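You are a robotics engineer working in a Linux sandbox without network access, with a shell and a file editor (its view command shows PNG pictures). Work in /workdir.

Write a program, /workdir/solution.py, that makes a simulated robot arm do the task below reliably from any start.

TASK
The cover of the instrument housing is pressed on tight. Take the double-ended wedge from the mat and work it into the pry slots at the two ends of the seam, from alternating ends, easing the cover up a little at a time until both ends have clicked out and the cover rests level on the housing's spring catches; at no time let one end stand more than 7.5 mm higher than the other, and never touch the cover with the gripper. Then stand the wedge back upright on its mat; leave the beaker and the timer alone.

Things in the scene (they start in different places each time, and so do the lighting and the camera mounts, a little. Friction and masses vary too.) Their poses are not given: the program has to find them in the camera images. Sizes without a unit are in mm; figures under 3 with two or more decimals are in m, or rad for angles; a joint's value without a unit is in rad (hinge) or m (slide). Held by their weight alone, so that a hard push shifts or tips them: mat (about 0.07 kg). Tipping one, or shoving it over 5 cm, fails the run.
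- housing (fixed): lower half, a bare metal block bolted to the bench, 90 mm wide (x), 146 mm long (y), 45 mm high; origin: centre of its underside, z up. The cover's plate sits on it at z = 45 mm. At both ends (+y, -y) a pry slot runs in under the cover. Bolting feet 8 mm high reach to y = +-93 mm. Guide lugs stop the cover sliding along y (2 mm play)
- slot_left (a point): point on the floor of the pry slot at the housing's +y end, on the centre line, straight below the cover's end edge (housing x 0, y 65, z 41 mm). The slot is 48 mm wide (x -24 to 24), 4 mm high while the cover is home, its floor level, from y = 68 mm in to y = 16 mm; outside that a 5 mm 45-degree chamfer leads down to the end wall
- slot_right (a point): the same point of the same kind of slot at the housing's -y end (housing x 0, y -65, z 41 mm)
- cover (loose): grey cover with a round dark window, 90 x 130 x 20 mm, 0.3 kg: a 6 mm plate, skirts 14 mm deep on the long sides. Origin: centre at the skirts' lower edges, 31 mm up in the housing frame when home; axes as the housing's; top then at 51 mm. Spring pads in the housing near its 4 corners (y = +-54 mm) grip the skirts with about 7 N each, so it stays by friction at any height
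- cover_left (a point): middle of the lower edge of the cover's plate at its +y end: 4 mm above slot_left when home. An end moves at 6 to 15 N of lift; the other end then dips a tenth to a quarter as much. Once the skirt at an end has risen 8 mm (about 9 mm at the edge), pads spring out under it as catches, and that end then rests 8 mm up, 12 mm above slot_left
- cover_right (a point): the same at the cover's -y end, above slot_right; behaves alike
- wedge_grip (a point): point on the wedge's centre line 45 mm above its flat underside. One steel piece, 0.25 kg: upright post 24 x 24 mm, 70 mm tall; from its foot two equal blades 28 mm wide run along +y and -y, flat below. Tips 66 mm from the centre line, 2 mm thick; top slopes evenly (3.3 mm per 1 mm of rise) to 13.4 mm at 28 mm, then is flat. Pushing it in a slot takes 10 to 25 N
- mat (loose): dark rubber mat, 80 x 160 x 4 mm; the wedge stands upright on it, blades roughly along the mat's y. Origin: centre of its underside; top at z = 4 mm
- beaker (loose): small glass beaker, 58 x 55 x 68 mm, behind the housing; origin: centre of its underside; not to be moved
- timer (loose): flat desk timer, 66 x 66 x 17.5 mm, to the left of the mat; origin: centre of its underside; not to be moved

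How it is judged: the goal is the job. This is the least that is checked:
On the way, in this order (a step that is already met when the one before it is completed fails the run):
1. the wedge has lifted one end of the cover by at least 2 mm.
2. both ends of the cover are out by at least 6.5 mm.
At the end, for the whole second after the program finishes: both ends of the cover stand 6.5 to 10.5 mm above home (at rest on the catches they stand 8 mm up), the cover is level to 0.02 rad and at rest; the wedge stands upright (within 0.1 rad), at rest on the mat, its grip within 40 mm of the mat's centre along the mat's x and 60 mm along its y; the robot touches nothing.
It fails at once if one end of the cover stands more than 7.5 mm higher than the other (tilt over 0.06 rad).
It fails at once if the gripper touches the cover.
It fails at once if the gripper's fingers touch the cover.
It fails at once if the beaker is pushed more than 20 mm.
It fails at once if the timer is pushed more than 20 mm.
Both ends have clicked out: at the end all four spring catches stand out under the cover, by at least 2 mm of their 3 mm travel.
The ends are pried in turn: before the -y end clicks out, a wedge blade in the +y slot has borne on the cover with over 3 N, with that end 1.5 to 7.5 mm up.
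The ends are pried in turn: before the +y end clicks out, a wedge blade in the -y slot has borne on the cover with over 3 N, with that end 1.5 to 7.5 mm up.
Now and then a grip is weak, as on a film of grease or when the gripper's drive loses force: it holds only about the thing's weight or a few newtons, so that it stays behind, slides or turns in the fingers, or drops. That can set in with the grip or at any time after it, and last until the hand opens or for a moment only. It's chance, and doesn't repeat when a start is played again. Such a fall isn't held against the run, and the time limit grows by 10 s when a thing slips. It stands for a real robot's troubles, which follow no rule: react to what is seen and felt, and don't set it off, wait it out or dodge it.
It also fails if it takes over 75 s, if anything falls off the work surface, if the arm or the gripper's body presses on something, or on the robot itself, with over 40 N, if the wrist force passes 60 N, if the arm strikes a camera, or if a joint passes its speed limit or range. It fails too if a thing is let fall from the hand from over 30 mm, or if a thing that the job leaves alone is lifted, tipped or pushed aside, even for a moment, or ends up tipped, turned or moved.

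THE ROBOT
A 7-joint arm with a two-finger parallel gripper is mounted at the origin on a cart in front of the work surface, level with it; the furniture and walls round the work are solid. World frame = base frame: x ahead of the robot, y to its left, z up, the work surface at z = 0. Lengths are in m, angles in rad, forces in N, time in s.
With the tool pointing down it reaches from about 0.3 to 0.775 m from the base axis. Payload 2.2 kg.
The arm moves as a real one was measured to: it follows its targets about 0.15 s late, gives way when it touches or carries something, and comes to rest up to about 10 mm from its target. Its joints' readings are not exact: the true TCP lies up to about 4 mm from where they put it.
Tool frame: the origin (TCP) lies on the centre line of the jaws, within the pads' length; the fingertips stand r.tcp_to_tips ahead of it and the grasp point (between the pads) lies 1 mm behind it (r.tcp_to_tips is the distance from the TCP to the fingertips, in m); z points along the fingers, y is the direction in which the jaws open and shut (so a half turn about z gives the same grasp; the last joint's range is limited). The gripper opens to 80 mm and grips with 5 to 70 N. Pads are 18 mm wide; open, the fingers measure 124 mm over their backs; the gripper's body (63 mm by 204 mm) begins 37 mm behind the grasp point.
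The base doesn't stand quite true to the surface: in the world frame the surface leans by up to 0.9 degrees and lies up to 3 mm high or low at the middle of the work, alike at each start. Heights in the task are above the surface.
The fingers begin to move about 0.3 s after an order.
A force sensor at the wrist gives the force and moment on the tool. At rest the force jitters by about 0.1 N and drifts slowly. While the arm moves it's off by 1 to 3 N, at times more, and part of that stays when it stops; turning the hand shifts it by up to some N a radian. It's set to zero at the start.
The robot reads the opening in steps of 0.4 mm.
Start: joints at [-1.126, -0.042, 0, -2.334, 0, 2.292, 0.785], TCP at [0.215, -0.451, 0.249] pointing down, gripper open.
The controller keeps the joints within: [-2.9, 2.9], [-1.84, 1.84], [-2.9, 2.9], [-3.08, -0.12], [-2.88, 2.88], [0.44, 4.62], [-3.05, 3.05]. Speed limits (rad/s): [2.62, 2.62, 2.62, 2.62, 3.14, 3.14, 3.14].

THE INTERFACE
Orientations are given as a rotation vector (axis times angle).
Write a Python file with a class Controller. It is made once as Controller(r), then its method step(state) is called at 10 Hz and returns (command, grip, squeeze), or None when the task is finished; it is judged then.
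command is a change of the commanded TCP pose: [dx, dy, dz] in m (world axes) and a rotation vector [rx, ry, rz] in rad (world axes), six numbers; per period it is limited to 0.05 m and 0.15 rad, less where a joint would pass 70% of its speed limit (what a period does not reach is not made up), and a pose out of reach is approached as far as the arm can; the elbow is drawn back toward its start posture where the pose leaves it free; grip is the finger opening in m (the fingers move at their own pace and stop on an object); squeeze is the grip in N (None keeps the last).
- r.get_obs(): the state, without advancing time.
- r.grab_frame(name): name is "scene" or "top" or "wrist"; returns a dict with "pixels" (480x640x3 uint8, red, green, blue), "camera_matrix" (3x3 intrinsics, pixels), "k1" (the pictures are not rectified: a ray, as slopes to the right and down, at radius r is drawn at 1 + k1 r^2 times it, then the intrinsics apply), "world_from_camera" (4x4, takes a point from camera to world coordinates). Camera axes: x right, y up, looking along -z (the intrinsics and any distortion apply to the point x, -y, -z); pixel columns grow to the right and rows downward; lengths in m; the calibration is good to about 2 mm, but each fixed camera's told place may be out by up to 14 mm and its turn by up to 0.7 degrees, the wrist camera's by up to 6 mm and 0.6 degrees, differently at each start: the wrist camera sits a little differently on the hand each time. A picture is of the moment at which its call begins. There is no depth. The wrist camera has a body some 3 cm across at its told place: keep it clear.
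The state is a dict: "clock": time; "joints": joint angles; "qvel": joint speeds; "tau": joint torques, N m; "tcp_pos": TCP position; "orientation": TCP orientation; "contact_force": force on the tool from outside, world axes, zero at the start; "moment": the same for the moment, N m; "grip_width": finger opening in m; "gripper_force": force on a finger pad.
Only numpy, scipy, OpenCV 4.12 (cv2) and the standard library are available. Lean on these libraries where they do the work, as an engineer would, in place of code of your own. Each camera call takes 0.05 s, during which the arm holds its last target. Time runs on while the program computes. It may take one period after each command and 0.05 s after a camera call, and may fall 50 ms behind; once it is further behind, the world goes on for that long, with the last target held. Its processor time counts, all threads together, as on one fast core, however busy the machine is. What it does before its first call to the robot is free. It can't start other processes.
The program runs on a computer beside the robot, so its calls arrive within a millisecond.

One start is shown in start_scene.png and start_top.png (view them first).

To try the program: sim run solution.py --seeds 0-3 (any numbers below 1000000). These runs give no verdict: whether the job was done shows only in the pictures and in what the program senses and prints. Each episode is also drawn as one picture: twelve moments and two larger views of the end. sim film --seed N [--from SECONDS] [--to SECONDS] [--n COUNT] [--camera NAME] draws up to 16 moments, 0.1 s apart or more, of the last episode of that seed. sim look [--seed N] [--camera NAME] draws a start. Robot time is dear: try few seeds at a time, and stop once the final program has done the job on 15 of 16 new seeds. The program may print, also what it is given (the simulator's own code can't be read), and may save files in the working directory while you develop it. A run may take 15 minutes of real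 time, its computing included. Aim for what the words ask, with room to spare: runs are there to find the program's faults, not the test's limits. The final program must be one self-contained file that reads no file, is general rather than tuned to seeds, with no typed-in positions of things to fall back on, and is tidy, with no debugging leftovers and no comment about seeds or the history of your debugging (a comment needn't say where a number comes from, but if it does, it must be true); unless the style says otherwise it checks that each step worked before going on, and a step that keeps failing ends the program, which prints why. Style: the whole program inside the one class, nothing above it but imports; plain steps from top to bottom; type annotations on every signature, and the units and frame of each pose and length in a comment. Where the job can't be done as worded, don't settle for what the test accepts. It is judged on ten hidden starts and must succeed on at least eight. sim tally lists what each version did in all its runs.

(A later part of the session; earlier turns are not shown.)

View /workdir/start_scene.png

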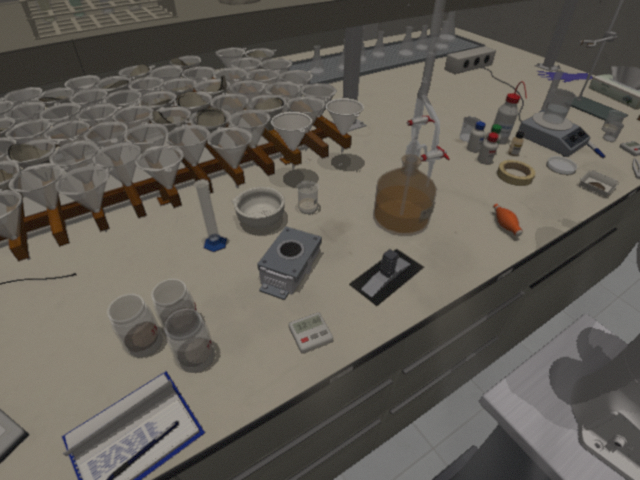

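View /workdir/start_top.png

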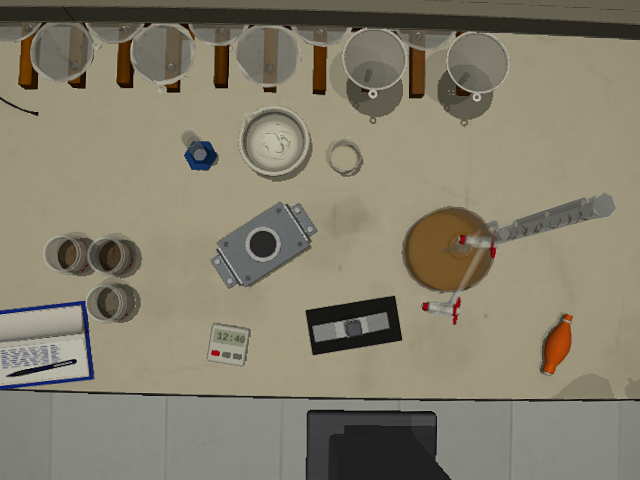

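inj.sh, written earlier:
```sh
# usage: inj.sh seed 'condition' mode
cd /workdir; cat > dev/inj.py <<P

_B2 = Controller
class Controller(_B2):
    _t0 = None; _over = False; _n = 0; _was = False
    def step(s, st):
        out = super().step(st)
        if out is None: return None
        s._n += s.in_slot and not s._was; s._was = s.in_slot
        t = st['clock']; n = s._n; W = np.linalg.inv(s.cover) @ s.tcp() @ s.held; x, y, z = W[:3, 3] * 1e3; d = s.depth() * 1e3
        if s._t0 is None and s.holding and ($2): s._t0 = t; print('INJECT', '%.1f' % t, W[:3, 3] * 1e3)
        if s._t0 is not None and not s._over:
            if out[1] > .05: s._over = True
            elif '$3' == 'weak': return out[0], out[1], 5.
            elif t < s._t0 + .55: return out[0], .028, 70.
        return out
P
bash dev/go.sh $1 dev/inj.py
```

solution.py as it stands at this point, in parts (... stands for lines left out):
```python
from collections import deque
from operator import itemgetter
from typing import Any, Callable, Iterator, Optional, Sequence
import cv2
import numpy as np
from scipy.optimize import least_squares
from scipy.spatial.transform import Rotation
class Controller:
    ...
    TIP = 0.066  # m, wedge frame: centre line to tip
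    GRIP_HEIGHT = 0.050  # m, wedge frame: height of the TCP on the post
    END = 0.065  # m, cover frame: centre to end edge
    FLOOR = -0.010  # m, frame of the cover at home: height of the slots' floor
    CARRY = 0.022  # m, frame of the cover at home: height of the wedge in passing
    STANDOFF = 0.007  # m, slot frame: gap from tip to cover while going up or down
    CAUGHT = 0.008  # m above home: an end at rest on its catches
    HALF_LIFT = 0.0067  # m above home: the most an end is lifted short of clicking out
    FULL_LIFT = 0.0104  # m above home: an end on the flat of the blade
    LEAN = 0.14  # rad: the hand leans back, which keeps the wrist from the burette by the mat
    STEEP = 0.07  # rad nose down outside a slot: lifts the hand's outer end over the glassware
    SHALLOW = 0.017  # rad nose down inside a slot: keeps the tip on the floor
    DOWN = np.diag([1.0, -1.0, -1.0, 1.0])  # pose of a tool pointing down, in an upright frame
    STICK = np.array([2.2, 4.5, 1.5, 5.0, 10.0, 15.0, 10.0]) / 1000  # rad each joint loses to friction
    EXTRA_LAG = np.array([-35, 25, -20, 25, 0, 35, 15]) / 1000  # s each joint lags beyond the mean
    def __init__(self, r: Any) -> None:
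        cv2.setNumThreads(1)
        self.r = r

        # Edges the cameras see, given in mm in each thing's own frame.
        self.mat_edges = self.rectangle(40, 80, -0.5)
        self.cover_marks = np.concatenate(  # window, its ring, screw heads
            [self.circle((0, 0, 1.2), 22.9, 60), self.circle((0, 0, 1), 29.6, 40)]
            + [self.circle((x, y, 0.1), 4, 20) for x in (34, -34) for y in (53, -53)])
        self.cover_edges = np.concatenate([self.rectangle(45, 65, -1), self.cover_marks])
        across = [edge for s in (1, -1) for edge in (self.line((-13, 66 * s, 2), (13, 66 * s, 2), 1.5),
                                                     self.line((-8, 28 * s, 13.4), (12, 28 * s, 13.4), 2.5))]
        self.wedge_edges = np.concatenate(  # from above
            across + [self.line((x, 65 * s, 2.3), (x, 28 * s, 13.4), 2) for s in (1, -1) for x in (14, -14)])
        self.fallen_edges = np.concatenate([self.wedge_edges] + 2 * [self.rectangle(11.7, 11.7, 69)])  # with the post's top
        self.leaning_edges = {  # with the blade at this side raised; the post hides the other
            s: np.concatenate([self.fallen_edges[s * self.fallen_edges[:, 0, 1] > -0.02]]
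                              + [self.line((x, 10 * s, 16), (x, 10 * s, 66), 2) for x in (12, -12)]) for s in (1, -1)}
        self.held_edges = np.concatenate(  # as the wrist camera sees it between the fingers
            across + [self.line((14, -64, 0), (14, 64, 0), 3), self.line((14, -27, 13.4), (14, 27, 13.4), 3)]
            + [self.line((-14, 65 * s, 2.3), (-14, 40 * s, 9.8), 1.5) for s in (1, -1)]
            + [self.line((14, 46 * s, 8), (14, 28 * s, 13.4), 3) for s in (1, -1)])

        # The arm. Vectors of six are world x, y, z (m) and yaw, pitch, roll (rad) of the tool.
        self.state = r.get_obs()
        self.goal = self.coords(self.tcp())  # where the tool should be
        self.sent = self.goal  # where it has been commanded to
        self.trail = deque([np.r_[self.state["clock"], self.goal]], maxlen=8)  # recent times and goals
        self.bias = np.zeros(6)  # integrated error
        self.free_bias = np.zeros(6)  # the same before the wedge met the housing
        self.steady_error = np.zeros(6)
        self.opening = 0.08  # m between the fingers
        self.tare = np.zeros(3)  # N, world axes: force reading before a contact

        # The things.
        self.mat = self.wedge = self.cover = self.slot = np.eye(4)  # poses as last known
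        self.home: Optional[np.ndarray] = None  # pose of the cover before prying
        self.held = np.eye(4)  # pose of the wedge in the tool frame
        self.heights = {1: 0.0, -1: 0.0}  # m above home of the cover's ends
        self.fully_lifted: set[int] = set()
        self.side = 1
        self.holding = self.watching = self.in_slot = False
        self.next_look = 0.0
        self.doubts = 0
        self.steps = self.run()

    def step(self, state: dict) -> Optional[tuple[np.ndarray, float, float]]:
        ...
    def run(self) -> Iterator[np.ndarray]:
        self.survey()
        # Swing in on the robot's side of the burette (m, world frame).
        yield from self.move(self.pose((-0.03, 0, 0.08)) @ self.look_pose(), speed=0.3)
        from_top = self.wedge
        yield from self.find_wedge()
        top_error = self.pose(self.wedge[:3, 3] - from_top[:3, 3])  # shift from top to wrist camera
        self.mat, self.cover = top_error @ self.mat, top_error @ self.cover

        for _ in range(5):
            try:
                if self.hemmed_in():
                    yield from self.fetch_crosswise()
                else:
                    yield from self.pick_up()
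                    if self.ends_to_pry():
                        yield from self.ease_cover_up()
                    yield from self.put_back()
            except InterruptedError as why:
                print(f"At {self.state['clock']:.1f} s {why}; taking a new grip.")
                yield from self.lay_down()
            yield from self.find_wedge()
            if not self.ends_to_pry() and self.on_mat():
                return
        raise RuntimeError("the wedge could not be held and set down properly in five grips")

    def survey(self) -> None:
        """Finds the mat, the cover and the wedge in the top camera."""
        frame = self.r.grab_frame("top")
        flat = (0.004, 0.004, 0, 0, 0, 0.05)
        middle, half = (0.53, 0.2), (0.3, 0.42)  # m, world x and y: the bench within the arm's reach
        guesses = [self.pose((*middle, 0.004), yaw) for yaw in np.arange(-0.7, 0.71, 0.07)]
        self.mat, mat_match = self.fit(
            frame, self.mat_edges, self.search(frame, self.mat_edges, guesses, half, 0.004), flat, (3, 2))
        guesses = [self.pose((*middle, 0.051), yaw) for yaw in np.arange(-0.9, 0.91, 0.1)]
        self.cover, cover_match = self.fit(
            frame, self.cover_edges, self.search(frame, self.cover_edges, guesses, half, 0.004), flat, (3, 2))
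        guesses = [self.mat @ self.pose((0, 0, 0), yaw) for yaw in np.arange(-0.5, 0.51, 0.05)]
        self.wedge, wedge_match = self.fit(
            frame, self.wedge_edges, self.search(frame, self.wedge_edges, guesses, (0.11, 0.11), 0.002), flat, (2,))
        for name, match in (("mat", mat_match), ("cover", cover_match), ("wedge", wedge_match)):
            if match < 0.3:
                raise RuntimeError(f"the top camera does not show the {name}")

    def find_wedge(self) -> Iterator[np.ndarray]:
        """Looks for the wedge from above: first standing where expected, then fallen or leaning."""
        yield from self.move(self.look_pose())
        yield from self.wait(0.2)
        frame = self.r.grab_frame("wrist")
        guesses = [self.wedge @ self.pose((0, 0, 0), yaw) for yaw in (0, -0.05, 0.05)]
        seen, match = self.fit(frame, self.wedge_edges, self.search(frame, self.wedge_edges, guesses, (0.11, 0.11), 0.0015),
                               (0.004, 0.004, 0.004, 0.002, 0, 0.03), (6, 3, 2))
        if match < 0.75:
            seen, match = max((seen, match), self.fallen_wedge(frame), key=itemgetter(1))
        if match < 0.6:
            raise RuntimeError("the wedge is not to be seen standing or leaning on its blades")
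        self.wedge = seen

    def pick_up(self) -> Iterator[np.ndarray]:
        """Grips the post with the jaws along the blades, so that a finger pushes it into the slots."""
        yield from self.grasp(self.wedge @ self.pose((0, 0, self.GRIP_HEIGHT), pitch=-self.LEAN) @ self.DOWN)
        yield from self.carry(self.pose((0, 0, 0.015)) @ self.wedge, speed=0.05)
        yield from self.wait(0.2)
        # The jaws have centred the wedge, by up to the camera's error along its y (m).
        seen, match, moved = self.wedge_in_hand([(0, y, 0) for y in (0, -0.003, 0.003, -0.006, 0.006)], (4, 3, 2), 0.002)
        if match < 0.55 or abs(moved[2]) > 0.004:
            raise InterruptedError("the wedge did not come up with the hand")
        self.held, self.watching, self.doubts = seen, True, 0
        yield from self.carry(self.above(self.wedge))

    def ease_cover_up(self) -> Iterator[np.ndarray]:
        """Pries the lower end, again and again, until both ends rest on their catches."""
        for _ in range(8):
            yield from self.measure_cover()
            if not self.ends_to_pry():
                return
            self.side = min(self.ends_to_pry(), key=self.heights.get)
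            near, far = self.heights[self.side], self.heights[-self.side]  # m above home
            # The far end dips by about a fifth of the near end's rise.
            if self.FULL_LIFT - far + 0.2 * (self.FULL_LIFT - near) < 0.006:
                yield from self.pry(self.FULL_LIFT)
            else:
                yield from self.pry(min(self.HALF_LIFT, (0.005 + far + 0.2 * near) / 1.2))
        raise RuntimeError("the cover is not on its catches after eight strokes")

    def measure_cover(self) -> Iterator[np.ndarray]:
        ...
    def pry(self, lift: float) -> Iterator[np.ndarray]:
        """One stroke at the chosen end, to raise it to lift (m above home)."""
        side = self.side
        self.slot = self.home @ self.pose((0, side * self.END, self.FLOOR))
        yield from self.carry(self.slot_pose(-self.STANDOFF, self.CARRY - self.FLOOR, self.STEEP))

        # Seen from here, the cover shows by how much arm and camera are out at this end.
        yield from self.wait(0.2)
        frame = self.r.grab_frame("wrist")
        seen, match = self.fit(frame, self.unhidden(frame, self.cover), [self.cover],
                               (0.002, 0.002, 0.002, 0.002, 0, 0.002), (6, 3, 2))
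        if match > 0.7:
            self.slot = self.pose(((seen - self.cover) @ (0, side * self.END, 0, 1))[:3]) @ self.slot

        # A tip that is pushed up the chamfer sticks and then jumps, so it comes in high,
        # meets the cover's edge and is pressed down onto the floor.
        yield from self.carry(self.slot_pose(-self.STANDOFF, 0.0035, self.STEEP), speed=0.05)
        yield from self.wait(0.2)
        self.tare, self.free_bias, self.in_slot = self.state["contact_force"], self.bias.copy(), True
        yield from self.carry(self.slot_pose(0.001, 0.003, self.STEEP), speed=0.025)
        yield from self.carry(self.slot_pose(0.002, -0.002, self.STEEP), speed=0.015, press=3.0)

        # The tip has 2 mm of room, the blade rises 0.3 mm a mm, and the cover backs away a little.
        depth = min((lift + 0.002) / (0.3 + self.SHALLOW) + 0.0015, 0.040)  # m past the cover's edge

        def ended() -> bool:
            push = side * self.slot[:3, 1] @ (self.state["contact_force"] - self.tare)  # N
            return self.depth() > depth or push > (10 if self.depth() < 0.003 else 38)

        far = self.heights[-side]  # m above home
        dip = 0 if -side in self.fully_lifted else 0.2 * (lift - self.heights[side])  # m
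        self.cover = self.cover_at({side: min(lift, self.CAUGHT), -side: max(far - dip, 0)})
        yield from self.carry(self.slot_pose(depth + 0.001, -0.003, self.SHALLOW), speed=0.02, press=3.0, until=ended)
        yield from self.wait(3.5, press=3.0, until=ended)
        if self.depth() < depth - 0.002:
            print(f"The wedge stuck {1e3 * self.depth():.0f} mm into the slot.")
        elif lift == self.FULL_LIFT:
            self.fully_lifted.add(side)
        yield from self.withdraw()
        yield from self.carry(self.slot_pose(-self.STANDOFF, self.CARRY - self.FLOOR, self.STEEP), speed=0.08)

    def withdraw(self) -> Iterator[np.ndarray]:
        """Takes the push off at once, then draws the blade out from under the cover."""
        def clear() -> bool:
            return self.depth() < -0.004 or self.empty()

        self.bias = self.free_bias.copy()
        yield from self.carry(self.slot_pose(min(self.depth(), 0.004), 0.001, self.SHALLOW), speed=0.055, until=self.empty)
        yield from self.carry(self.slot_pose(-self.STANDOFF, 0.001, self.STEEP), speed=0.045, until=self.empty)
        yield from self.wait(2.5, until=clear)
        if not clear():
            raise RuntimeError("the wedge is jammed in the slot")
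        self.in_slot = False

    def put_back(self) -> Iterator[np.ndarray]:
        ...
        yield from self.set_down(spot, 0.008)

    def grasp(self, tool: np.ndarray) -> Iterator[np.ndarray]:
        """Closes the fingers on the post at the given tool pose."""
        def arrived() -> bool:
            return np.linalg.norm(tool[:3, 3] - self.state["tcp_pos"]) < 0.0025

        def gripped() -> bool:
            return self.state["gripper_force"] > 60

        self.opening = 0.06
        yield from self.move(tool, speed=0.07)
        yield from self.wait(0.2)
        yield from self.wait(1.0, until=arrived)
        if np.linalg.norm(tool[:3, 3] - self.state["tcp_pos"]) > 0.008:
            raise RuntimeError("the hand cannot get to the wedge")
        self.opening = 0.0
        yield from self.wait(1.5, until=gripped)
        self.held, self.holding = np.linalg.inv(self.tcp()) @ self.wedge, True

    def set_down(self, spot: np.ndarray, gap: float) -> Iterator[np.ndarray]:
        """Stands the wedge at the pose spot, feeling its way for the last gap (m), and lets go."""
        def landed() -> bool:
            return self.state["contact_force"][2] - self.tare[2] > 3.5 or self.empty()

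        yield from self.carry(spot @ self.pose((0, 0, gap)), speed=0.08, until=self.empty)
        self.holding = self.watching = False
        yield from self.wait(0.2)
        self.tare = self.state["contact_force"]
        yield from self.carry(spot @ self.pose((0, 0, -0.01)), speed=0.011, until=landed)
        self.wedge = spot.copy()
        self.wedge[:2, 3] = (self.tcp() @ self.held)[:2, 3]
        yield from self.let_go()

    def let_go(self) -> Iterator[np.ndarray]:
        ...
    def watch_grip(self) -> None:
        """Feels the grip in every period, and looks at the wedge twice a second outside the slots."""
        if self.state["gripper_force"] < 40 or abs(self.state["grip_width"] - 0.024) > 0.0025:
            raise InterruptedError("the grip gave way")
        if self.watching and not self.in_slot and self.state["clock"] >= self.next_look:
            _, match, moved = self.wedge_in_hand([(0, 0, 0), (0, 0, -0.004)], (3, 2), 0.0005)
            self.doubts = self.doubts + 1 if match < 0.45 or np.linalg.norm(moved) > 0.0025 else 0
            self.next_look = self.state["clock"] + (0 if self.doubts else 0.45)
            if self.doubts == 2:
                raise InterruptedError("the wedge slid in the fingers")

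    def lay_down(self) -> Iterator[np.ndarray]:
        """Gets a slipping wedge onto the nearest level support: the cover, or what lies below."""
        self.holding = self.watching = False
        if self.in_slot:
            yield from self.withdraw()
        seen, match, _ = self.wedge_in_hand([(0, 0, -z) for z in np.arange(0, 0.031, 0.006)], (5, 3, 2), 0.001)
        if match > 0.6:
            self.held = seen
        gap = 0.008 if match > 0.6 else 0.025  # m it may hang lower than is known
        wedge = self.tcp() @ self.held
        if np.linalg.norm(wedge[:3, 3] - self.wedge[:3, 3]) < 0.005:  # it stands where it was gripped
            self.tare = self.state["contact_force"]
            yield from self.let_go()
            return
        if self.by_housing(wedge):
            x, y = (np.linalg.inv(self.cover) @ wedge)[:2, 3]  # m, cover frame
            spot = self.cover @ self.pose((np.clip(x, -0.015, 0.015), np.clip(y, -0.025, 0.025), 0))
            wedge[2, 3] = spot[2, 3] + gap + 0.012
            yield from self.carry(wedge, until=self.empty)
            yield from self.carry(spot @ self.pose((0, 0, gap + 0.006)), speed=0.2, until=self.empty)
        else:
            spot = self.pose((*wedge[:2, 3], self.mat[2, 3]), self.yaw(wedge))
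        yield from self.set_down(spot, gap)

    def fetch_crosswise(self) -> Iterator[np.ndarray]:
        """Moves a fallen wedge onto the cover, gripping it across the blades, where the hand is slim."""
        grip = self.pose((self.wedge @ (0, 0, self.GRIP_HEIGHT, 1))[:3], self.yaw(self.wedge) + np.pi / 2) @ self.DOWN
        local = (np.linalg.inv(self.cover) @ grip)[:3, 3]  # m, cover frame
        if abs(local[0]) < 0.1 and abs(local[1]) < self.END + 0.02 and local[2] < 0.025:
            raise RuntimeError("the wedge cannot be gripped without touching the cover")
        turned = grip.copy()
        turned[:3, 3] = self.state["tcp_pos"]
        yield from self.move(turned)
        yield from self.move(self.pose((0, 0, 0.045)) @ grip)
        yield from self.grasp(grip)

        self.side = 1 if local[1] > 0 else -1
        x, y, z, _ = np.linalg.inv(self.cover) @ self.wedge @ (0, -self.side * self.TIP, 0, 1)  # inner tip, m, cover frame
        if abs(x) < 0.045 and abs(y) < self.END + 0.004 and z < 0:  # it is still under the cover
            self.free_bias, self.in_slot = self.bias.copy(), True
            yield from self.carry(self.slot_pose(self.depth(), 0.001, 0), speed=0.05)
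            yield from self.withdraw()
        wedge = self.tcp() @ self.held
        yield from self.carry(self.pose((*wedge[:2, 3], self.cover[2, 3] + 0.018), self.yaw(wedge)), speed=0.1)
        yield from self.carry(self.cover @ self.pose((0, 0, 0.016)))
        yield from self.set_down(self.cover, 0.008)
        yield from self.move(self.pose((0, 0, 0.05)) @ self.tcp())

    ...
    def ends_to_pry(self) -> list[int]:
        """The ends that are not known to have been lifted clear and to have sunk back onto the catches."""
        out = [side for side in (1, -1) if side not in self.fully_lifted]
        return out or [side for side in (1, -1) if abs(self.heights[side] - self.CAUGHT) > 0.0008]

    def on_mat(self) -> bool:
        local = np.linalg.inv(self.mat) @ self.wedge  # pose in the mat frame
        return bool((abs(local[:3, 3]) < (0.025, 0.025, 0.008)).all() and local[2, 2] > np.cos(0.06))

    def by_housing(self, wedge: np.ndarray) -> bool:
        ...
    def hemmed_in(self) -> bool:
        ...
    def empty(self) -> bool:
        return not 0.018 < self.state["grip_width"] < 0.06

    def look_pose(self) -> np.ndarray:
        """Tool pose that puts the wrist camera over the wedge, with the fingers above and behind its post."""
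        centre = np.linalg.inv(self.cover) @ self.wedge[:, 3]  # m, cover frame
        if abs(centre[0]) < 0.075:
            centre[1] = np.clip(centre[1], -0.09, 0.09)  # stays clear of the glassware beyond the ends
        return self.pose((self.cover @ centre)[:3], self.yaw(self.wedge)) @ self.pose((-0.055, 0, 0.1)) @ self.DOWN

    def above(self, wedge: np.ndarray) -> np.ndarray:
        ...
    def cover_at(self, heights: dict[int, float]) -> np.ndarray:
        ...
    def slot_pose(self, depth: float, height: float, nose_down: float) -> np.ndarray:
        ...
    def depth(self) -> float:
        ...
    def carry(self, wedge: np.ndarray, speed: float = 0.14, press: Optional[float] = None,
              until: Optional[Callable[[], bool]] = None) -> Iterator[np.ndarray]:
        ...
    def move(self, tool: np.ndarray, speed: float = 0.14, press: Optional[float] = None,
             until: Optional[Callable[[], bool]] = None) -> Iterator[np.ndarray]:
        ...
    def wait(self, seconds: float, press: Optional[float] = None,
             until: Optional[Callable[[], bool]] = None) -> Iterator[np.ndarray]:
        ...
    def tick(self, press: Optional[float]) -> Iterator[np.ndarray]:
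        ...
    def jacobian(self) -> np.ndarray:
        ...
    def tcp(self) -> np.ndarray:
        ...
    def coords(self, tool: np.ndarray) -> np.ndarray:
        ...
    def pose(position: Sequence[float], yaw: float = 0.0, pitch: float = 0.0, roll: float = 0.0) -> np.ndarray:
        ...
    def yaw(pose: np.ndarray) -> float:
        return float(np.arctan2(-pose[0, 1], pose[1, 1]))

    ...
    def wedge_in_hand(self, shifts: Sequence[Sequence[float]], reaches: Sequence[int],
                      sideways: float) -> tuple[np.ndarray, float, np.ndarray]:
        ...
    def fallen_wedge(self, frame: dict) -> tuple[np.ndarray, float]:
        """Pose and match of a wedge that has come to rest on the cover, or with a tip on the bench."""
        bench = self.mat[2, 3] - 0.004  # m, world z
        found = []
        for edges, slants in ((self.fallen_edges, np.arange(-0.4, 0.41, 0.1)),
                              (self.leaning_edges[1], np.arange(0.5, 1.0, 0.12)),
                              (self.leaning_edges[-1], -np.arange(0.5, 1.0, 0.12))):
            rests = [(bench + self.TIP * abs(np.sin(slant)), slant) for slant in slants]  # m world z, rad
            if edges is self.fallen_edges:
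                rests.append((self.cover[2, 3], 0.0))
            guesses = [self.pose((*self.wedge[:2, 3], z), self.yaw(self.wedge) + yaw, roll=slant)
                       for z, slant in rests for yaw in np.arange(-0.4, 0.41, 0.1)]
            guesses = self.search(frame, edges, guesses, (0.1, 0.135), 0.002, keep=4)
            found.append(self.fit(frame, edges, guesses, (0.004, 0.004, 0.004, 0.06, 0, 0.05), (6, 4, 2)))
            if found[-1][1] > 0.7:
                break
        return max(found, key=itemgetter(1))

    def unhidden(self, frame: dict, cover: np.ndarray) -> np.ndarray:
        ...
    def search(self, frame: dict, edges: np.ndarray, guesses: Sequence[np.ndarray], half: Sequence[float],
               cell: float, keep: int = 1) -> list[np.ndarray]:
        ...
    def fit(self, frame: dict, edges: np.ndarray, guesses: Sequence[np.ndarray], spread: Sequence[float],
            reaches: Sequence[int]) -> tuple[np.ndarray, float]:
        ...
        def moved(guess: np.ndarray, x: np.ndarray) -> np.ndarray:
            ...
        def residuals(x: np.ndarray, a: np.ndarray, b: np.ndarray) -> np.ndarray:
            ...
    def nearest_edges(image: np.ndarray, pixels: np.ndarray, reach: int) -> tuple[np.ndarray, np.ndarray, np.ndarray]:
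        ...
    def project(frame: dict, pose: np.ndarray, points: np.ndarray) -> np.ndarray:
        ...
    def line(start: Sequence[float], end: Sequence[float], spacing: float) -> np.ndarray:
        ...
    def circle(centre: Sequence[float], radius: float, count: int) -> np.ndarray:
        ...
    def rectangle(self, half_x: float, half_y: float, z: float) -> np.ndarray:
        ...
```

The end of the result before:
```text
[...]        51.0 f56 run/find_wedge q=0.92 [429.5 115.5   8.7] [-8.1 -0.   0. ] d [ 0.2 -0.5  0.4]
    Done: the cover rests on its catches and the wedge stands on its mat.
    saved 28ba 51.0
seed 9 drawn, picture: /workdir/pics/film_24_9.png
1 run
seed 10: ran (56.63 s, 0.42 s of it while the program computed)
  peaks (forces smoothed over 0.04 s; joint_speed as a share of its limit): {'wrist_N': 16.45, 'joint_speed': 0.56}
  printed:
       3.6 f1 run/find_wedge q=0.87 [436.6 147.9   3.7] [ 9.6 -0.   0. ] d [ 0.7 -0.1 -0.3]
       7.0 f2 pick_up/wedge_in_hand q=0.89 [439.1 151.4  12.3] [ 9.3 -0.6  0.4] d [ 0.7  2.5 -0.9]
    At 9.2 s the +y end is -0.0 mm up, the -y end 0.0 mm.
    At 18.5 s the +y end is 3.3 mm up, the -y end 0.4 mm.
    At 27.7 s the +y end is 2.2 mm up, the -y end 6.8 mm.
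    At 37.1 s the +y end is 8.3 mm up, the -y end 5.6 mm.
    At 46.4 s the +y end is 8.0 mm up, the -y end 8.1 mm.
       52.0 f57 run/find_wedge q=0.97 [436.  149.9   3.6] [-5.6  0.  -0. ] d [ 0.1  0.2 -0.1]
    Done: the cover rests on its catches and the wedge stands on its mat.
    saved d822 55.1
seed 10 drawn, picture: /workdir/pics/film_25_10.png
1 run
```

```bash
cd /workdir; python3 - <<'E'
from dev.u import *
l,fr,n=load('d822'); a=[cv2.resize(f['pixels'][y:y+240,140:540],None,fx=2.4,fy=2.4,interpolation=cv2.INTER_CUBIC) for f,y in zip(fr[-2:],(0,170))]
l,fr,n=load('dac3'); b=cv2.resize(fr[19]['pixels'][20:260,100:500],None,fx=2.4,fy=2.4,interpolation=cv2.INTER_CUBIC)
save('m.png',np.vstack([np.hstack(a),np.hstack([b,b*0])]))
E
```

View /workdir/m.png

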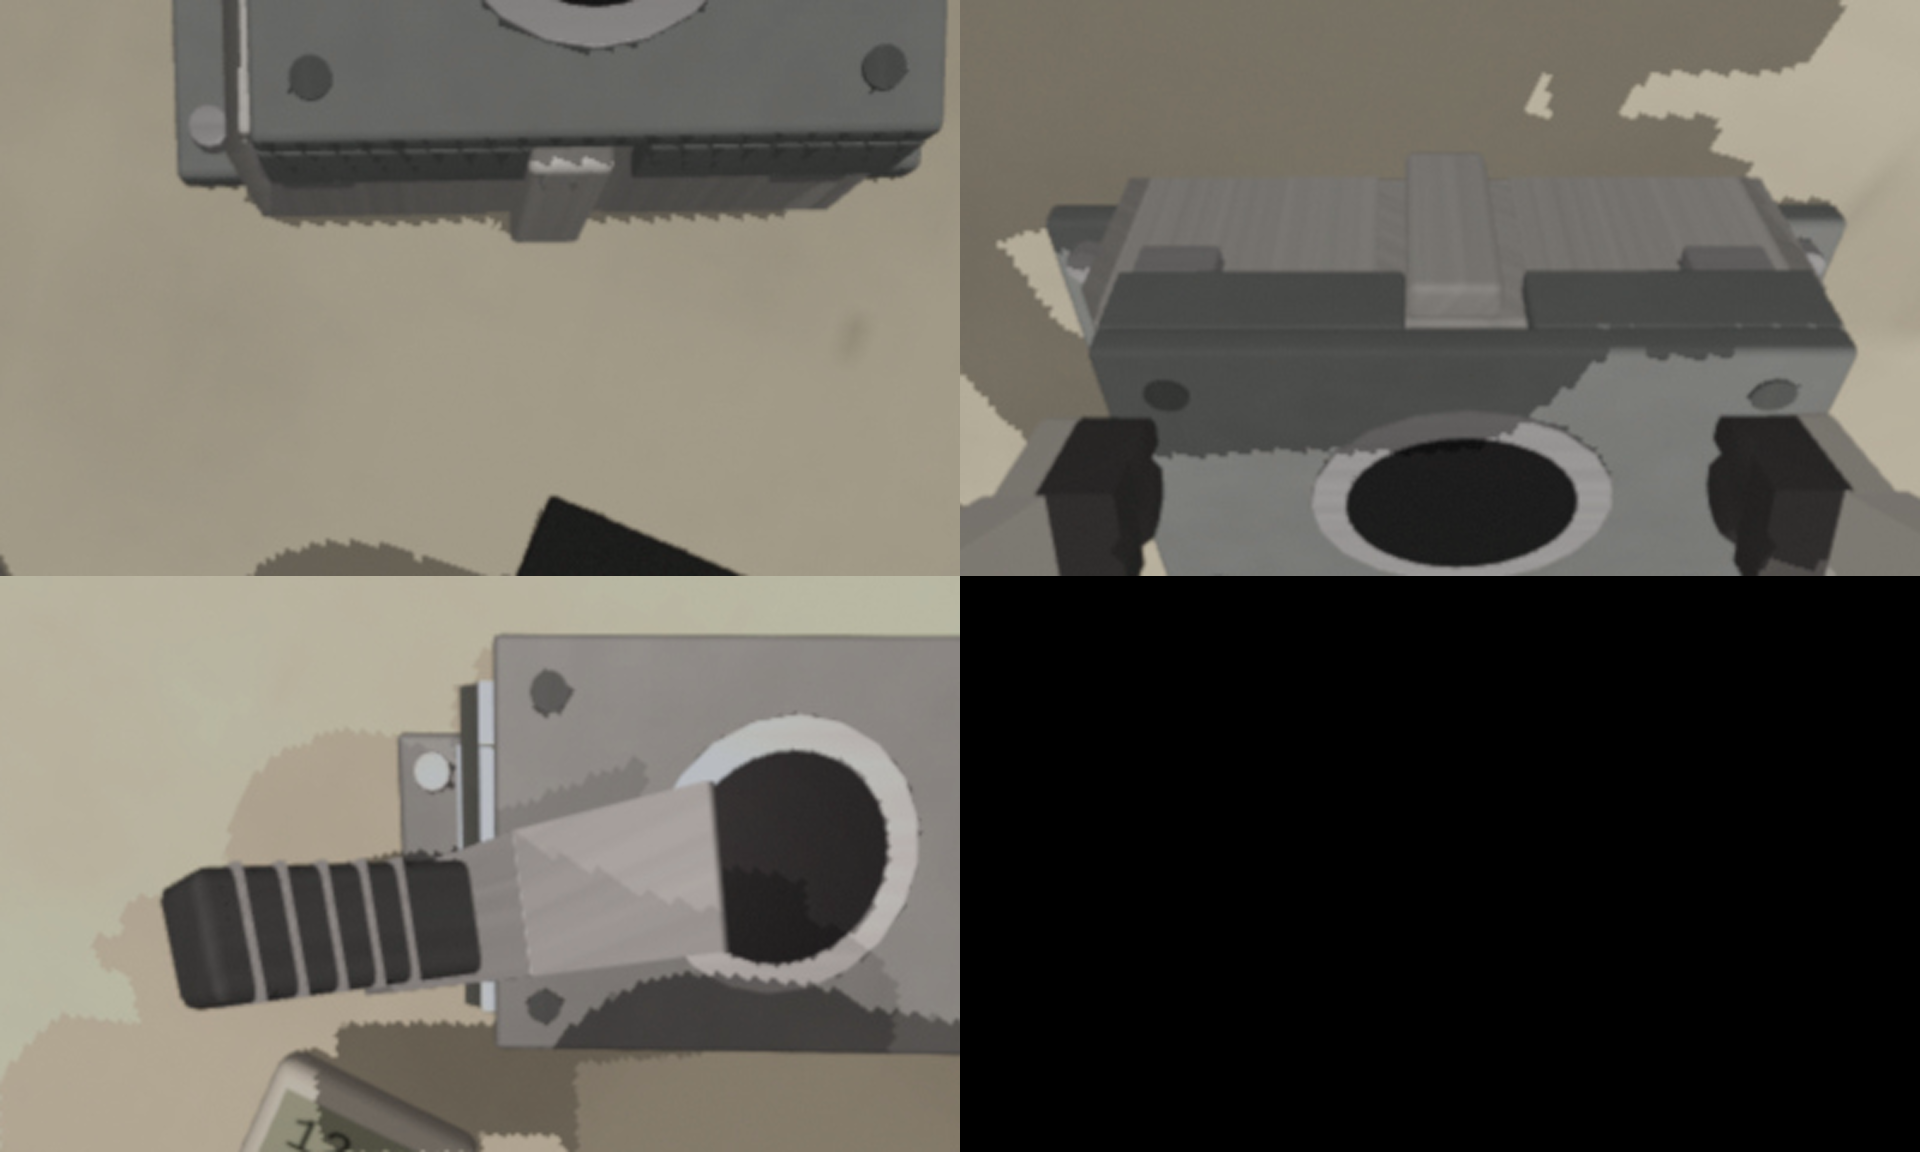

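```bash
cd /workdir; python3 - <<'E'
s=open('solution.py').read()
s=s.replace("(0.004, 0.004, 0.004, 0.06, 0, 0.05), (6, 4, 2))","(0.004, 0.004, 0.006, 0.06, 0.06, 0.06), (8, 6, 4, 2))")
s=s.replace("np.arctan2(-pose[0, 1], pose[1, 1])","np.arctan2(pose[1, 0], pose[0, 0])")
s=s.replace('''        grip = self.pose((self.wedge @ (0, 0, self.GRIP_HEIGHT, 1))[:3], self.yaw(self.wedge) + np.pi / 2) @ self.DOWN
''','''        point = (self.wedge @ (0, 0, self.GRIP_HEIGHT, 1))[:3]  # m, world frame
        yaw, _, slant = Rotation.from_matrix(self.wedge[:3, :3]).as_euler("ZYX")
        self.wedge = self.pose(point, yaw, roll=slant) @ self.pose((0, 0, -self.GRIP_HEIGHT))  # as the jaws will square it
        grip = self.pose(point, yaw + np.pi / 2) @ self.DOWN
''')
s=s.replace('''            seen, match = max((seen, match), self.fallen_wedge(frame), key=itemgetter(1))
''','''            seen, match = max((seen, match), self.fallen_wedge(frame), key=itemgetter(1))
''')
open('solution.py','w').write(s)
E
python3 -m dev.t10 32cc 17 | tail -6; python3 -m dev.t10 dac3 19 | tail -6
```

```text
[535.9 343.4  59. ] [20.4  0.1  1.7] -> [536.4 342.6  63.5] [18.6  0.1  0.6] 0.49
[524.5 381.1  19.6] [ 23.2  -0.  -11.5] -> [524.  382.   22.4] [22.6  1.6 -5.9] 0.65
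[521.6 384.5   6.5] [23.2  0.  -0. ] -> [521.9 385.2   7.3] [22.1  0.2 -0.1] 0.64
[522. 386.  13.] [23.2  0.  -5.7] -> [521.9 385.9   9.9] [22.4  0.1 -3.7] 0.8
[525.1 384.   32.2] [ 23.2   0.  -22.9] -> [523.7 383.9  26.5] [ 22.7   3.4 -11.7] 0.63
1.144498247
[535.2 338.2  42.1] [49.5  0.  35.5] -> [530.  339.3  31.1] [47.1  2.5 41.4] 0.36
[522.4 348.8  48.3] [ 38.    0.  -42.4] -> [520.4 342.5  52.2] [ 40.9   9.5 -48.1] 0.82
[525.9 345.   53.8] [ 38.   -0.  -49.3] -> [520.5 342.5  52.3] [ 40.8   9.5 -48.2] 0.8
[520.4 351.1  42.1] [ 38.    0.  -35.5] -> [514.1 348.9  47.5] [ 40.3   9.1 -31.2] 0.63
[520.2 351.7  35.4] [ 38.    0.  -28.6] -> [513.8 345.4  35. ] [ 40.2   9.5 -30.4] 0.72
3.2422542219999997
```

```bash
cd /workdir; bash dev/inj.sh 8 'n==1 and not s.in_slot and abs(y)<132 and z>5' drop;  bash dev/inj.sh 11 'n>=2 and not s.in_slot and y<-130' drop
```

```text
seed 8: ran (50.58 s, 0.68 s of it while the program computed)
  peaks (forces smoothed over 0.04 s; joint_speed as a share of its limit): {'wrist_N': 15.84, 'joint_speed': 0.39}
  printed:
       0.0 f0 run/survey q=0.71 [566.7 288.1  51. ] [32.1  0.   0. ] d [ 0.6 -0.3  0. ]
       3.5 f1 run/find_wedge q=0.94 [427.5  96.2   7.8] [-11.2   0.   -0.1] d [0.7 0.6 3.8]
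       7.5 f2 pick_up/wedge_in_hand q=0.87 [429.7  97.7  21.1] [-11.9  -0.6   0.3] d [ 0.   1.9 -0.2]
    At 7.6 s the grip gave way; taking a new grip.
       7.6 f3 lay_down/wedge_in_hand q=0.85 [429.2  99.5  21.7] [-11.7  -0.6   0.3] d [-0.1  0.3 -0.2]
       10.8 f4 run/find_wedge q=0.94 [427.  100.7   8.2] [-11.9  -0.   -0. ] d [-0.3  0.4  0.5]
    At 13.3 s the grip gave way; taking a new grip.
       13.3 f5 lay_down/wedge_in_hand q=0.88 [427.4 101.6   7.7] [-12.4   0.   -0.1] d [ 0.4  1.  -0.5]
       15.1 f6 run/find_wedge q=0.96 [427.3 101.8   8.1] [-11.9  -0.   -0.1] d [ 0.7  0.2 -0.1]
    At 17.6 s the grip gave way; taking a new grip.
       17.6 f7 lay_down/wedge_in_hand q=0.86 [427.8 102.7   7.7] [-12.5   0.   -0.1] d [ 0.4  1.  -0.4]
       19.4 f8 run/find_wedge q=0.96 [427.6 102.8   8.1] [-12.1  -0.   -0.2] d [0.8 0.2 0. ]
       22.5 f9 pick_up/wedge_in_hand q=0.89 [432.2 104.4  15.2] [-12.6  -0.6   0. ] d [ 0.3  1.2 -0.5]
    At 25.1 s the +y end is 0.0 mm up, the -y end -0.0 mm.
    INJECT 33.2 [   2.9 -131.1   16.6]
    At 33.5 s the grip gave way; taking a new grip.
       33.5 f25 lay_down/wedge_in_hand q=0.79 [602.5 219.9  72.9] [32.   0.7 -3.6] d [-0.2  0.9 -5.2]
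       36.1 f26 run/find_wedge q=0.39 [547.6 279.7  58.9] [36.8  0.2 -2.8] d [1.7 1.1 1.8]
       36.1 f26 find_wedge/fallen_wedge q=0.46 [574.1 251.6  51.5] [29.6  2.4 -0.5] d [-3.6 -0.8 -4.4]
       49.2 f27 run/find_wedge q=0.95 [567.3 293.6  55. ] [31.7 -0.  -0.9] d [ 0.7  0.3 -0.9]
    Stopped: the wedge could not be held and set down properly in five grips.
    saved dac3 49.2
seed 8 drawn, picture: /workdir/pics/film_26_8.png
1 run
seed 11: stopped at 75.00 s: out of time (75.0 s, 1.51 s of it while the program computed)
  peaks (forces smoothed over 0.04 s; joint_speed as a share of its limit): {'wrist_N': 15.5, 'joint_speed': 0.34}
  printed:
       3.8 f1 run/find_wedge q=0.87 [445.4 103.3   4.9] [10.4  0.  -0. ] d [ 0.4 -0.7  0.9]
       7.3 f2 pick_up/wedge_in_hand q=0.85 [448.7 101.8  13.4] [10.5 -0.6 -1.3] d [ 0.4 -1.  -0.9]
    At 9.6 s the +y end is 0.0 mm up, the -y end 0.0 mm.
    At 18.7 s the +y end is 4.2 mm up, the -y end 0.0 mm.
    INJECT 25.9 [   2.3 -135.2  -17.5]
    At 26.3 s the grip gave way; taking a new grip.
       26.3 f26 lay_down/wedge_in_hand q=0.60 [594.5 130.2  40.8] [16.5  0.  -4.9] d [-1.   1.1 -5.8]
       28.9 f27 run/find_wedge q=0.48 [582.4 170.5  60.4] [16.9  0.1 -2.8] d [ 0.3 -0.7  4. ]
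       28.9 f27 find_wedge/fallen_wedge q=0.69 [594.4 128.7   8. ] [15.4  0.4  5.2] d [-0.2 -4.  -5.3]
       28.9 f27 find_wedge/fallen_wedge q=0.54 [592.2 135.   38.3] [15.8  4.8 17.9] d [82.4 -5.   2.4]
       28.9 f27 find_wedge/fallen_wedge q=0.43 [492.  134.3  47.2] [ -1.9  24.1 -43.4] d [-17.7  -4.4   6.6]
       41.9 f28 run/find_wedge q=0.92 [556.4 258.6  55. ] [15.5  0.  -2.7] d [ 0.7 -0.6 -0.2]
       45.3 f29 pick_up/wedge_in_hand q=0.90 [560.3 260.3  63.7] [15.6 -0.7 -2.3] d [ 0.6  0.  -0.7]
    At 46.3 s the +y end is 2.8 mm up, the -y end 4.8 mm.
    At 55.4 s the +y end is 7.4 mm up, the -y end 3.8 mm.
    At 64.9 s the +y end is 6.1 mm up, the -y end 8.8 mm.
    At 74.2 s the +y end is 8.0 mm up, the -y end 8.2 mm.
seed 11 drawn, picture: /workdir/pics/film_27_11.png
1 run
```

```bash
cd /workdir; python3 - <<'E'
from dev.u import *
log,fr,n=load('dac3')
for a,b in ((6,10),(12.8,14.6),(17.1,18.6),(21.4,22.4)):
  print()
  for l in log:
    if a<l['clock']<b: print('%.1f w%.1f f%.1f op%.2f'%(l['clock'],l['grip_width']*1e3,l['gripper_force'],l['opening']),end=' | ')
E
```

View /workdir/pics/film_26_8.png

```text

6.1 w60.1 f0.0 op0.00 | 6.2 w60.1 f0.0 op0.00 | 6.3 w60.1 f0.0 op0.00 | 6.4 w53.7 f0.0 op0.00 | 6.5 w44.2 f0.0 op0.00 | 6.6 w34.4 f0.0 op0.00 | 6.7 w24.2 f0.6 op0.00 | 6.8 w23.4 f70.0 op0.00 | 6.9 w23.4 f70.0 op0.00 | 7.0 w23.4 f70.0 op0.00 | 7.1 w23.4 f70.0 op0.00 | 7.2 w23.4 f70.0 op0.00 | 7.3 w23.4 f70.0 op0.00 | 7.4 w23.4 f70.0 op0.00 | 7.5 w23.4 f70.0 op0.00 | 7.6 w23.8 f19.9 op0.00 | 7.8 w23.4 f70.0 op0.00 | 7.9 w23.4 f70.0 op0.00 | 8.0 w23.4 f70.0 op0.00 | 8.1 w23.4 f70.0 op0.00 | 8.2 w23.4 f70.0 op0.00 | 8.3 w23.4 f70.0 op0.00 | 8.4 w23.4 f70.0 op0.00 | 8.5 w23.4 f70.0 op0.00 | 8.6 w23.4 f70.0 op0.00 | 8.7 w23.4 f70.0 op0.00 | 8.8 w23.4 f70.0 op0.00 | 8.9 w23.4 f70.0 op0.00 | 9.0 w23.4 f70.0 op0.00 | 9.1 w23.4 f70.0 op0.08 | 9.2 w23.4 f70.1 op0.08 | 9.3 w23.4 f70.0 op0.08 | 9.4 w23.4 f70.1 op0.08 | 9.5 w29.9 f0.0 op0.08 | 9.6 w39.3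 f0.0 op0.08 | 9.7 w49.1 f0.0 op0.08 | 9.8 w59.3 f0.0 op0.08 | 9.9 w69.2 f0.0 op0.08 | 10.0 w77.9 f0.0 op0.08 | 
12.8 w44.2 f0.0 op0.00 | 12.9 w34.4 f0.0 op0.00 | 13.0 w24.2 f0.5 op0.00 | 13.1 w23.4 f70.0 op0.00 | 13.2 w23.4 f70.0 op0.00 | 13.3 w23.8 f7.5 op0.08 | 13.5 w23.8 f6.9 op0.08 | 13.6 w23.8 f6.9 op0.08 | 13.7 w23.8 f6.9 op0.08 | 13.8 w30.2 f0.0 op0.08 | 13.9 w39.7 f0.0 op0.08 | 14.0 w49.5 f0.0 op0.08 | 14.1 w59.7 f0.0 op0.08 | 14.2 w69.6 f0.0 op0.08 | 14.3 w78.2 f0.0 op0.08 | 14.4 w79.8 f0.0 op0.08 | 14.5 w80.1 f0.0 op0.08 | 14.6 w80.1 f0.0 op0.08 | 
17.1 w44.2 f0.0 op0.00 | 17.2 w34.4 f0.0 op0.00 | 17.3 w24.2 f0.6 op0.00 | 17.4 w23.4 f70.0 op0.00 | 17.5 w23.4 f70.0 op0.00 | 17.6 w23.8 f8.8 op0.08 | 17.8 w23.8 f8.3 op0.08 | 17.9 w23.8 f8.3 op0.08 | 18.0 w23.8 f8.3 op0.08 | 18.1 w30.2 f0.0 op0.08 | 18.2 w39.7 f0.0 op0.08 | 18.3 w49.5 f0.0 op0.08 | 18.4 w59.7 f0.0 op0.08 | 18.5 w69.6 f0.0 op0.08 | 18.6 w78.2 f0.0 op0.08 | 
21.4 w44.2 f0.0 op0.00 | 21.5 w34.4 f0.0 op0.00 | 21.6 w24.2 f0.6 op0.00 | 21.7 w23.4 f70.0 op0.00 | 21.8 w23.4 f70.0 op0.00 | 21.9 w23.4 f70.0 op0.00 | 22.0 w23.4 f70.0 op0.00 | 22.1 w23.4 f70.0 op0.00 | 22.2 w23.4 f70.0 op0.00 | 22.3 w23.4 f70.0 op0.00 |
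```

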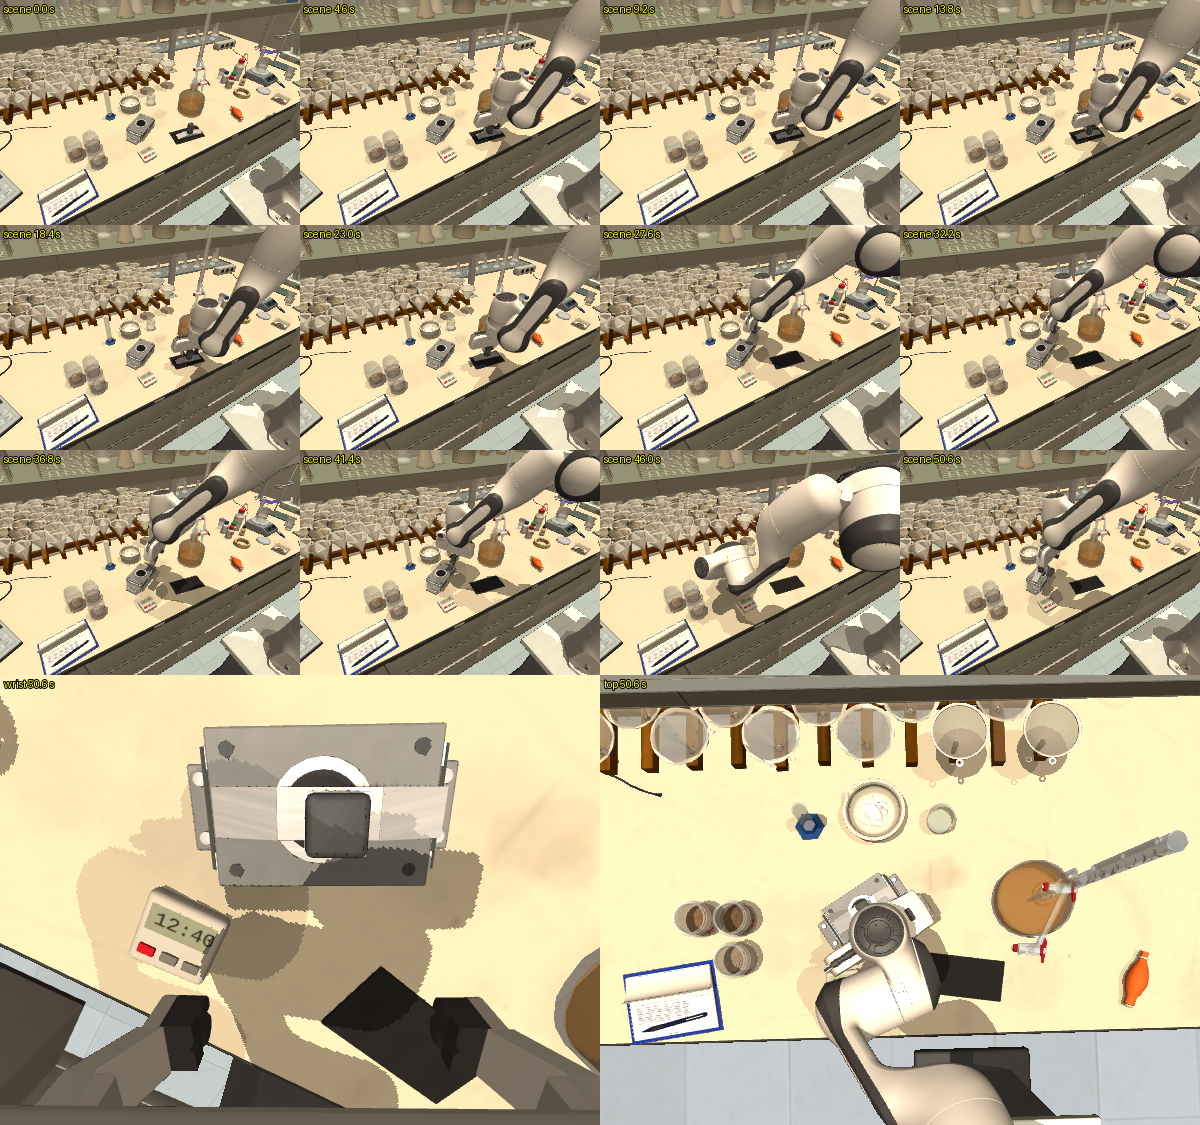

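```bash
cd /workdir; python3 - <<'E'
s=open('solution.py').read()
def rep(a,b):
    global s
    assert s.count(a)==1,(a,s.count(a)); s=s.replace(a,b)
rep("for _ in range(5):","for _ in range(8):"); rep("in five grips","in eight grips")
rep("        self.fully_lifted: set[int] = set()\n","        self.full_strokes = {1: 0, -1: 0}\n")
rep("dip = 0 if -side in self.fully_lifted else","dip = 0 if self.full_strokes[-side] else")
rep("self.fully_lifted.add(side)","self.full_strokes[side] += 1")
rep('''        out = [side for side in (1, -1) if side not in self.fully_lifted]
        return out or [side for side in (1, -1) if abs(self.heights[side] - self.CAUGHT) > 0.0008]
''','''        def caught(side: int) -> bool:
            # An end that stays high hangs on a pad; if a second stroke leaves it there, the reading is a little off.
            over = 0.0009 if self.full_strokes[side] < 2 else 0.0014  # m
            return -0.0012 < self.heights[side] - self.CAUGHT < over

        return [side for side in (1, -1) if not self.full_strokes[side]] or [side for side in (1, -1) if not caught(side)]
''')
rep("        flat = (0.004, 0.004, 0, 0, 0, 0.05)\n","        flat = (0.004, 0.004, 0, 0, 0, 0.05)  # m and rad, own frame: free to slide and turn on the bench\n")
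rep("self.pose((*middle, 0.004), yaw) for yaw in np.arange(-0.7, 0.71, 0.07)]","self.pose((*middle, 0.004), yaw) for yaw in np.arange(-0.7, 0.71, 0.07)]  # mat's top, m, world z")
rep("self.pose((*middle, 0.051), yaw) for yaw in np.arange(-0.9, 0.91, 0.1)]","self.pose((*middle, 0.051), yaw) for yaw in np.arange(-0.9, 0.91, 0.1)]  # cover's top, m, world z")
rep("@ self.wedge, speed=0.05)\n","@ self.wedge, speed=0.05)  # m, world z\n")
rep("        if match < 0.55 or abs(moved[2]) > 0.004:\n","        if match < 0.55 or abs(moved[2]) > 0.004:  # m, wedge frame\n")
rep("(self.FULL_LIFT - near) < 0.006:","(self.FULL_LIFT - near) < 0.006:  # m between the ends")
rep("            # The far end dips by about a fifth of the near end's rise.\n","            # The far end dips by about a fifth of the near end's rise; a part stroke aims at 5 mm between them.\n")
rep("        # meets the cover's edge and is pressed down onto the floor.\n","        # meets the cover's edge and is pressed down onto the floor (m, slot frame).\n")
rep('''then draws the blade out from under the cover."""''','''then draws the blade out from under the cover (m, slot frame)."""''')
rep("spot @ self.pose((0, 0, -0.01)), speed=0.011, until=landed)","spot @ self.pose((0, 0, -0.01)), speed=0.011, until=landed)  # m, frame of spot")
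rep("            wedge[2, 3] = spot[2, 3] + gap + 0.012\n","            wedge[2, 3] = spot[2, 3] + gap + 0.012  # m, world z: clears the cover's higher end\n")
rep("self.move(self.pose((0, 0, 0.045)) @ grip)","self.move(self.pose((0, 0, 0.045)) @ grip)  # m, world z")
rep("        wedge = self.tcp() @ self.held\n        yield from self.carry(self.pose((*wedge","        # Up and level, over the cover, down onto it, and the hand away (m above the cover's top).\n        wedge = self.tcp() @ self.held\n        yield from self.carry(self.pose((*wedge")
rep("        return not 0.018 < self.state[\"grip_width\"] < 0.06\n","        return not 0.018 < self.state[\"grip_width\"] < 0.06  # m between the fingers\n")
rep("        return self.pose((self.cover @ centre)[:3], self.yaw(self.wedge)) @ self.pose((-0.055, 0, 0.1)) @ self.DOWN\n","        back_and_up = self.pose((-0.055, 0, 0.1))  # m, wedge frame\n        return self.pose((self.cover @ centre)[:3], self.yaw(self.wedge)) @ back_and_up @ self.DOWN\n")
rep("        self.opening = 0.06\n","        self.opening = 0.06  # m\n")
rep("< 0.0025\n\n        def gripped","< 0.0025  # m\n\n        def gripped")
rep("  # pose in the mat frame\n","  # pose in the mat frame, m\n")
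rep("        if self.state[\"gripper_force\"] < 40 or abs(self.state[\"grip_width\"] - 0.024) > 0.0025:\n","        if self.state[\"gripper_force\"] < 40 or abs(self.state[\"grip_width\"] - 0.024) > 0.0025:  # N; m off the post's width\n")
open('solution.py','w').write(s)
E
python3 - <<'E'
import ast
t=ast.parse(open('/workdir/solution.py').read())
print([type(n).__name__ for n in t.body])
print([n.name for n in ast.walk(t) if isinstance(n,ast.FunctionDef) and (n.returns is None or any(a.annotation is None and a.arg!='self' for a in n.args.args))])
E
sim run solution.py --seeds 100-107
```

```text
['ImportFrom', 'ImportFrom', 'ImportFrom', 'Import', 'Import', 'ImportFrom', 'ImportFrom', 'ClassDef']
[]
seed 100: ran (54.68 s, 0.53 s of it while the program computed)
  peaks (forces smoothed over 0.04 s; joint_speed as a share of its limit): {'wrist_N': 19.42, 'joint_speed': 0.3}
  printed:
    At 9.7 s the +y end is -0.0 mm up, the -y end 0.0 mm.
    At 19.0 s the +y end is 4.2 mm up, the -y end -0.3 mm.
    At 28.5 s the +y end is 3.0 mm up, the -y end 6.2 mm.
    At 38.0 s the +y end is 8.2 mm up, the -y end 4.9 mm.
    At 47.6 s the +y end is 8.3 mm up, the -y end 7.7 mm.
    Done: the cover rests on its catches and the wedge stands on its mat.
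seed 101: ran (54.35 s, 0.5 s of it while the program computed)
  peaks (forces smoothed over 0.04 s; joint_speed as a share of its limit): {'wrist_N': 20.31, 'joint_speed': 0.31}
  printed:
    At 9.6 s the +y end is -0.0 mm up, the -y end -0.0 mm.
    At 19.1 s the +y end is -0.0 mm up, the -y end 4.1 mm.
    At 28.4 s the +y end is 6.6 mm up, the -y end 2.9 mm.
    At 37.9 s the +y end is 5.1 mm up, the -y end 8.4 mm.
    At 47.3 s the +y end is 8.1 mm up, the -y end 8.3 mm.
    Done: the cover rests on its catches and the wedge stands on its mat.
seed 102: ran (53.47 s, 0.52 s of it while the program computed)
  peaks (forces smoothed over 0.04 s; joint_speed as a share of its limit): {'wrist_N': 15.78, 'joint_speed': 0.31}
  printed:
    At 9.6 s the +y end is 0.0 mm up, the -y end -0.0 mm.
    At 18.9 s the +y end is 0.0 mm up, the -y end 4.2 mm.
    At 27.7 s the +y end is 6.9 mm up, the -y end 2.9 mm.
    At 37.2 s the +y end is 5.8 mm up, the -y end 8.0 mm.
    At 46.5 s the +y end is 8.4 mm up, the -y end 7.7 mm.
    Done: the cover rests on its catches and the wedge stands on its mat.
seed 103: ran (53.01 s, 0.51 s of it while the program computed)
  peaks (forces smoothed over 0.04 s; joint_speed as a share of its limit): {'wrist_N': 14.62, 'joint_speed': 0.32}
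  printed:
    At 9.6 s the +y end is -0.0 mm up, the -y end -0.0 mm.
    At 18.6 s the +y end is 0.1 mm up, the -y end 4.0 mm.
    At 27.7 s the +y end is 6.7 mm up, the -y end 3.3 mm.
    At 36.9 s the +y end is 5.9 mm up, the -y end 9.0 mm.
    At 46.2 s the +y end is 8.1 mm up, the -y end 8.3 mm.
    Done: the cover rests on its catches and the wedge stands on its mat.
seed 104: ran (55.02 s, 0.72 s of it while the program computed)
  peaks (forces smoothed over 0.04 s; joint_speed as a share of its limit): {'wrist_N': 16.07, 'joint_speed': 0.33}
  printed:
    At 10.1 s the +y end is -0.0 mm up, the -y end 0.0 mm.
    At 20.0 s the +y end is 3.7 mm up, the -y end 0.2 mm.
    At 29.3 s the +y end is 2.6 mm up, the -y end 6.4 mm.
    At 38.6 s the +y end is 8.5 mm up, the -y end 5.6 mm.
    At 48.1 s the +y end is 7.8 mm up, the -y end 8.0 mm.
    Done: the cover rests on its catches and the wedge stands on its mat.
seed 105: ran (54.62 s, 0.57 s of it while the program computed)
  peaks (forces smoothed over 0.04 s; joint_speed as a share of its limit): {'wrist_N': 18.79, 'joint_speed': 0.32}
  printed:
    At 9.9 s the +y end is 0.0 mm up, the -y end -0.0 mm.
    At 19.2 s the +y end is 0.4 mm up, the -y end 4.7 mm.
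    At 28.5 s the +y end is 6.1 mm up, the -y end 3.7 mm.
    At 37.9 s the +y end is 5.3 mm up, the -y end 8.9 mm.
    At 47.5 s the +y end is 8.3 mm up, the -y end 8.2 mm.
    Done: the cover rests on its catches and the wedge stands on its mat.
seed 106: ran (54.55 s, 0.7 s of it while the program computed)
  peaks (forces smoothed over 0.04 s; joint_speed as a share of its limit): {'wrist_N': 19.19, 'joint_speed': 0.31}
  printed:
    At 9.9 s the +y end is 0.0 mm up, the -y end -0.0 mm.
    At 19.2 s the +y end is 0.0 mm up, the -y end 4.3 mm.
    At 28.6 s the +y end is 6.4 mm up, the -y end 3.4 mm.
    At 38.0 s the +y end is 5.3 mm up, the -y end 8.6 mm.
    At 47.5 s the +y end is 8.1 mm up, the -y end 8.1 mm.
    Done: the cover rests on its catches and the wedge stands on its mat.
seed 107: ran (54.86 s, 0.31 s of it while the program computed)
  peaks (forces smoothed over 0.04 s; joint_speed as a share of its limit): {'wrist_N': 21.55, 'joint_speed': 0.39}
  printed:
    At 9.6 s the +y end is -0.0 mm up, the -y end -0.0 mm.
    At 19.2 s the +y end is -0.0 mm up, the -y end 4.3 mm.
    At 28.6 s the +y end is 6.3 mm up, the -y end 2.9 mm.
    At 38.2 s the +y end is 4.8 mm up, the -y end 8.5 mm.
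    At 47.8 s the +y end is 8.0 mm up, the -y end 8.1 mm.
    Done: the cover rests on its catches and the wedge stands on its mat.
seed 100 drawn, picture: /workdir/pics/film_35_100.png
seed 101 drawn, picture: /workdir/pics/film_35_101.png
seed 102 drawn, picture: /workdir/pics/film_35_102.png
seed 103 drawn, picture: /workdir/pics/film_35_103.png
seed 104 drawn, picture: /workdir/pics/film_35_104.png
seed 105 drawn, picture: /workdir/pics/film_35_105.png
seed 106 drawn, picture: /workdir/pics/film_35_106.png
seed 107 drawn, picture: /workdir/pics/film_35_107.png
8 run
```

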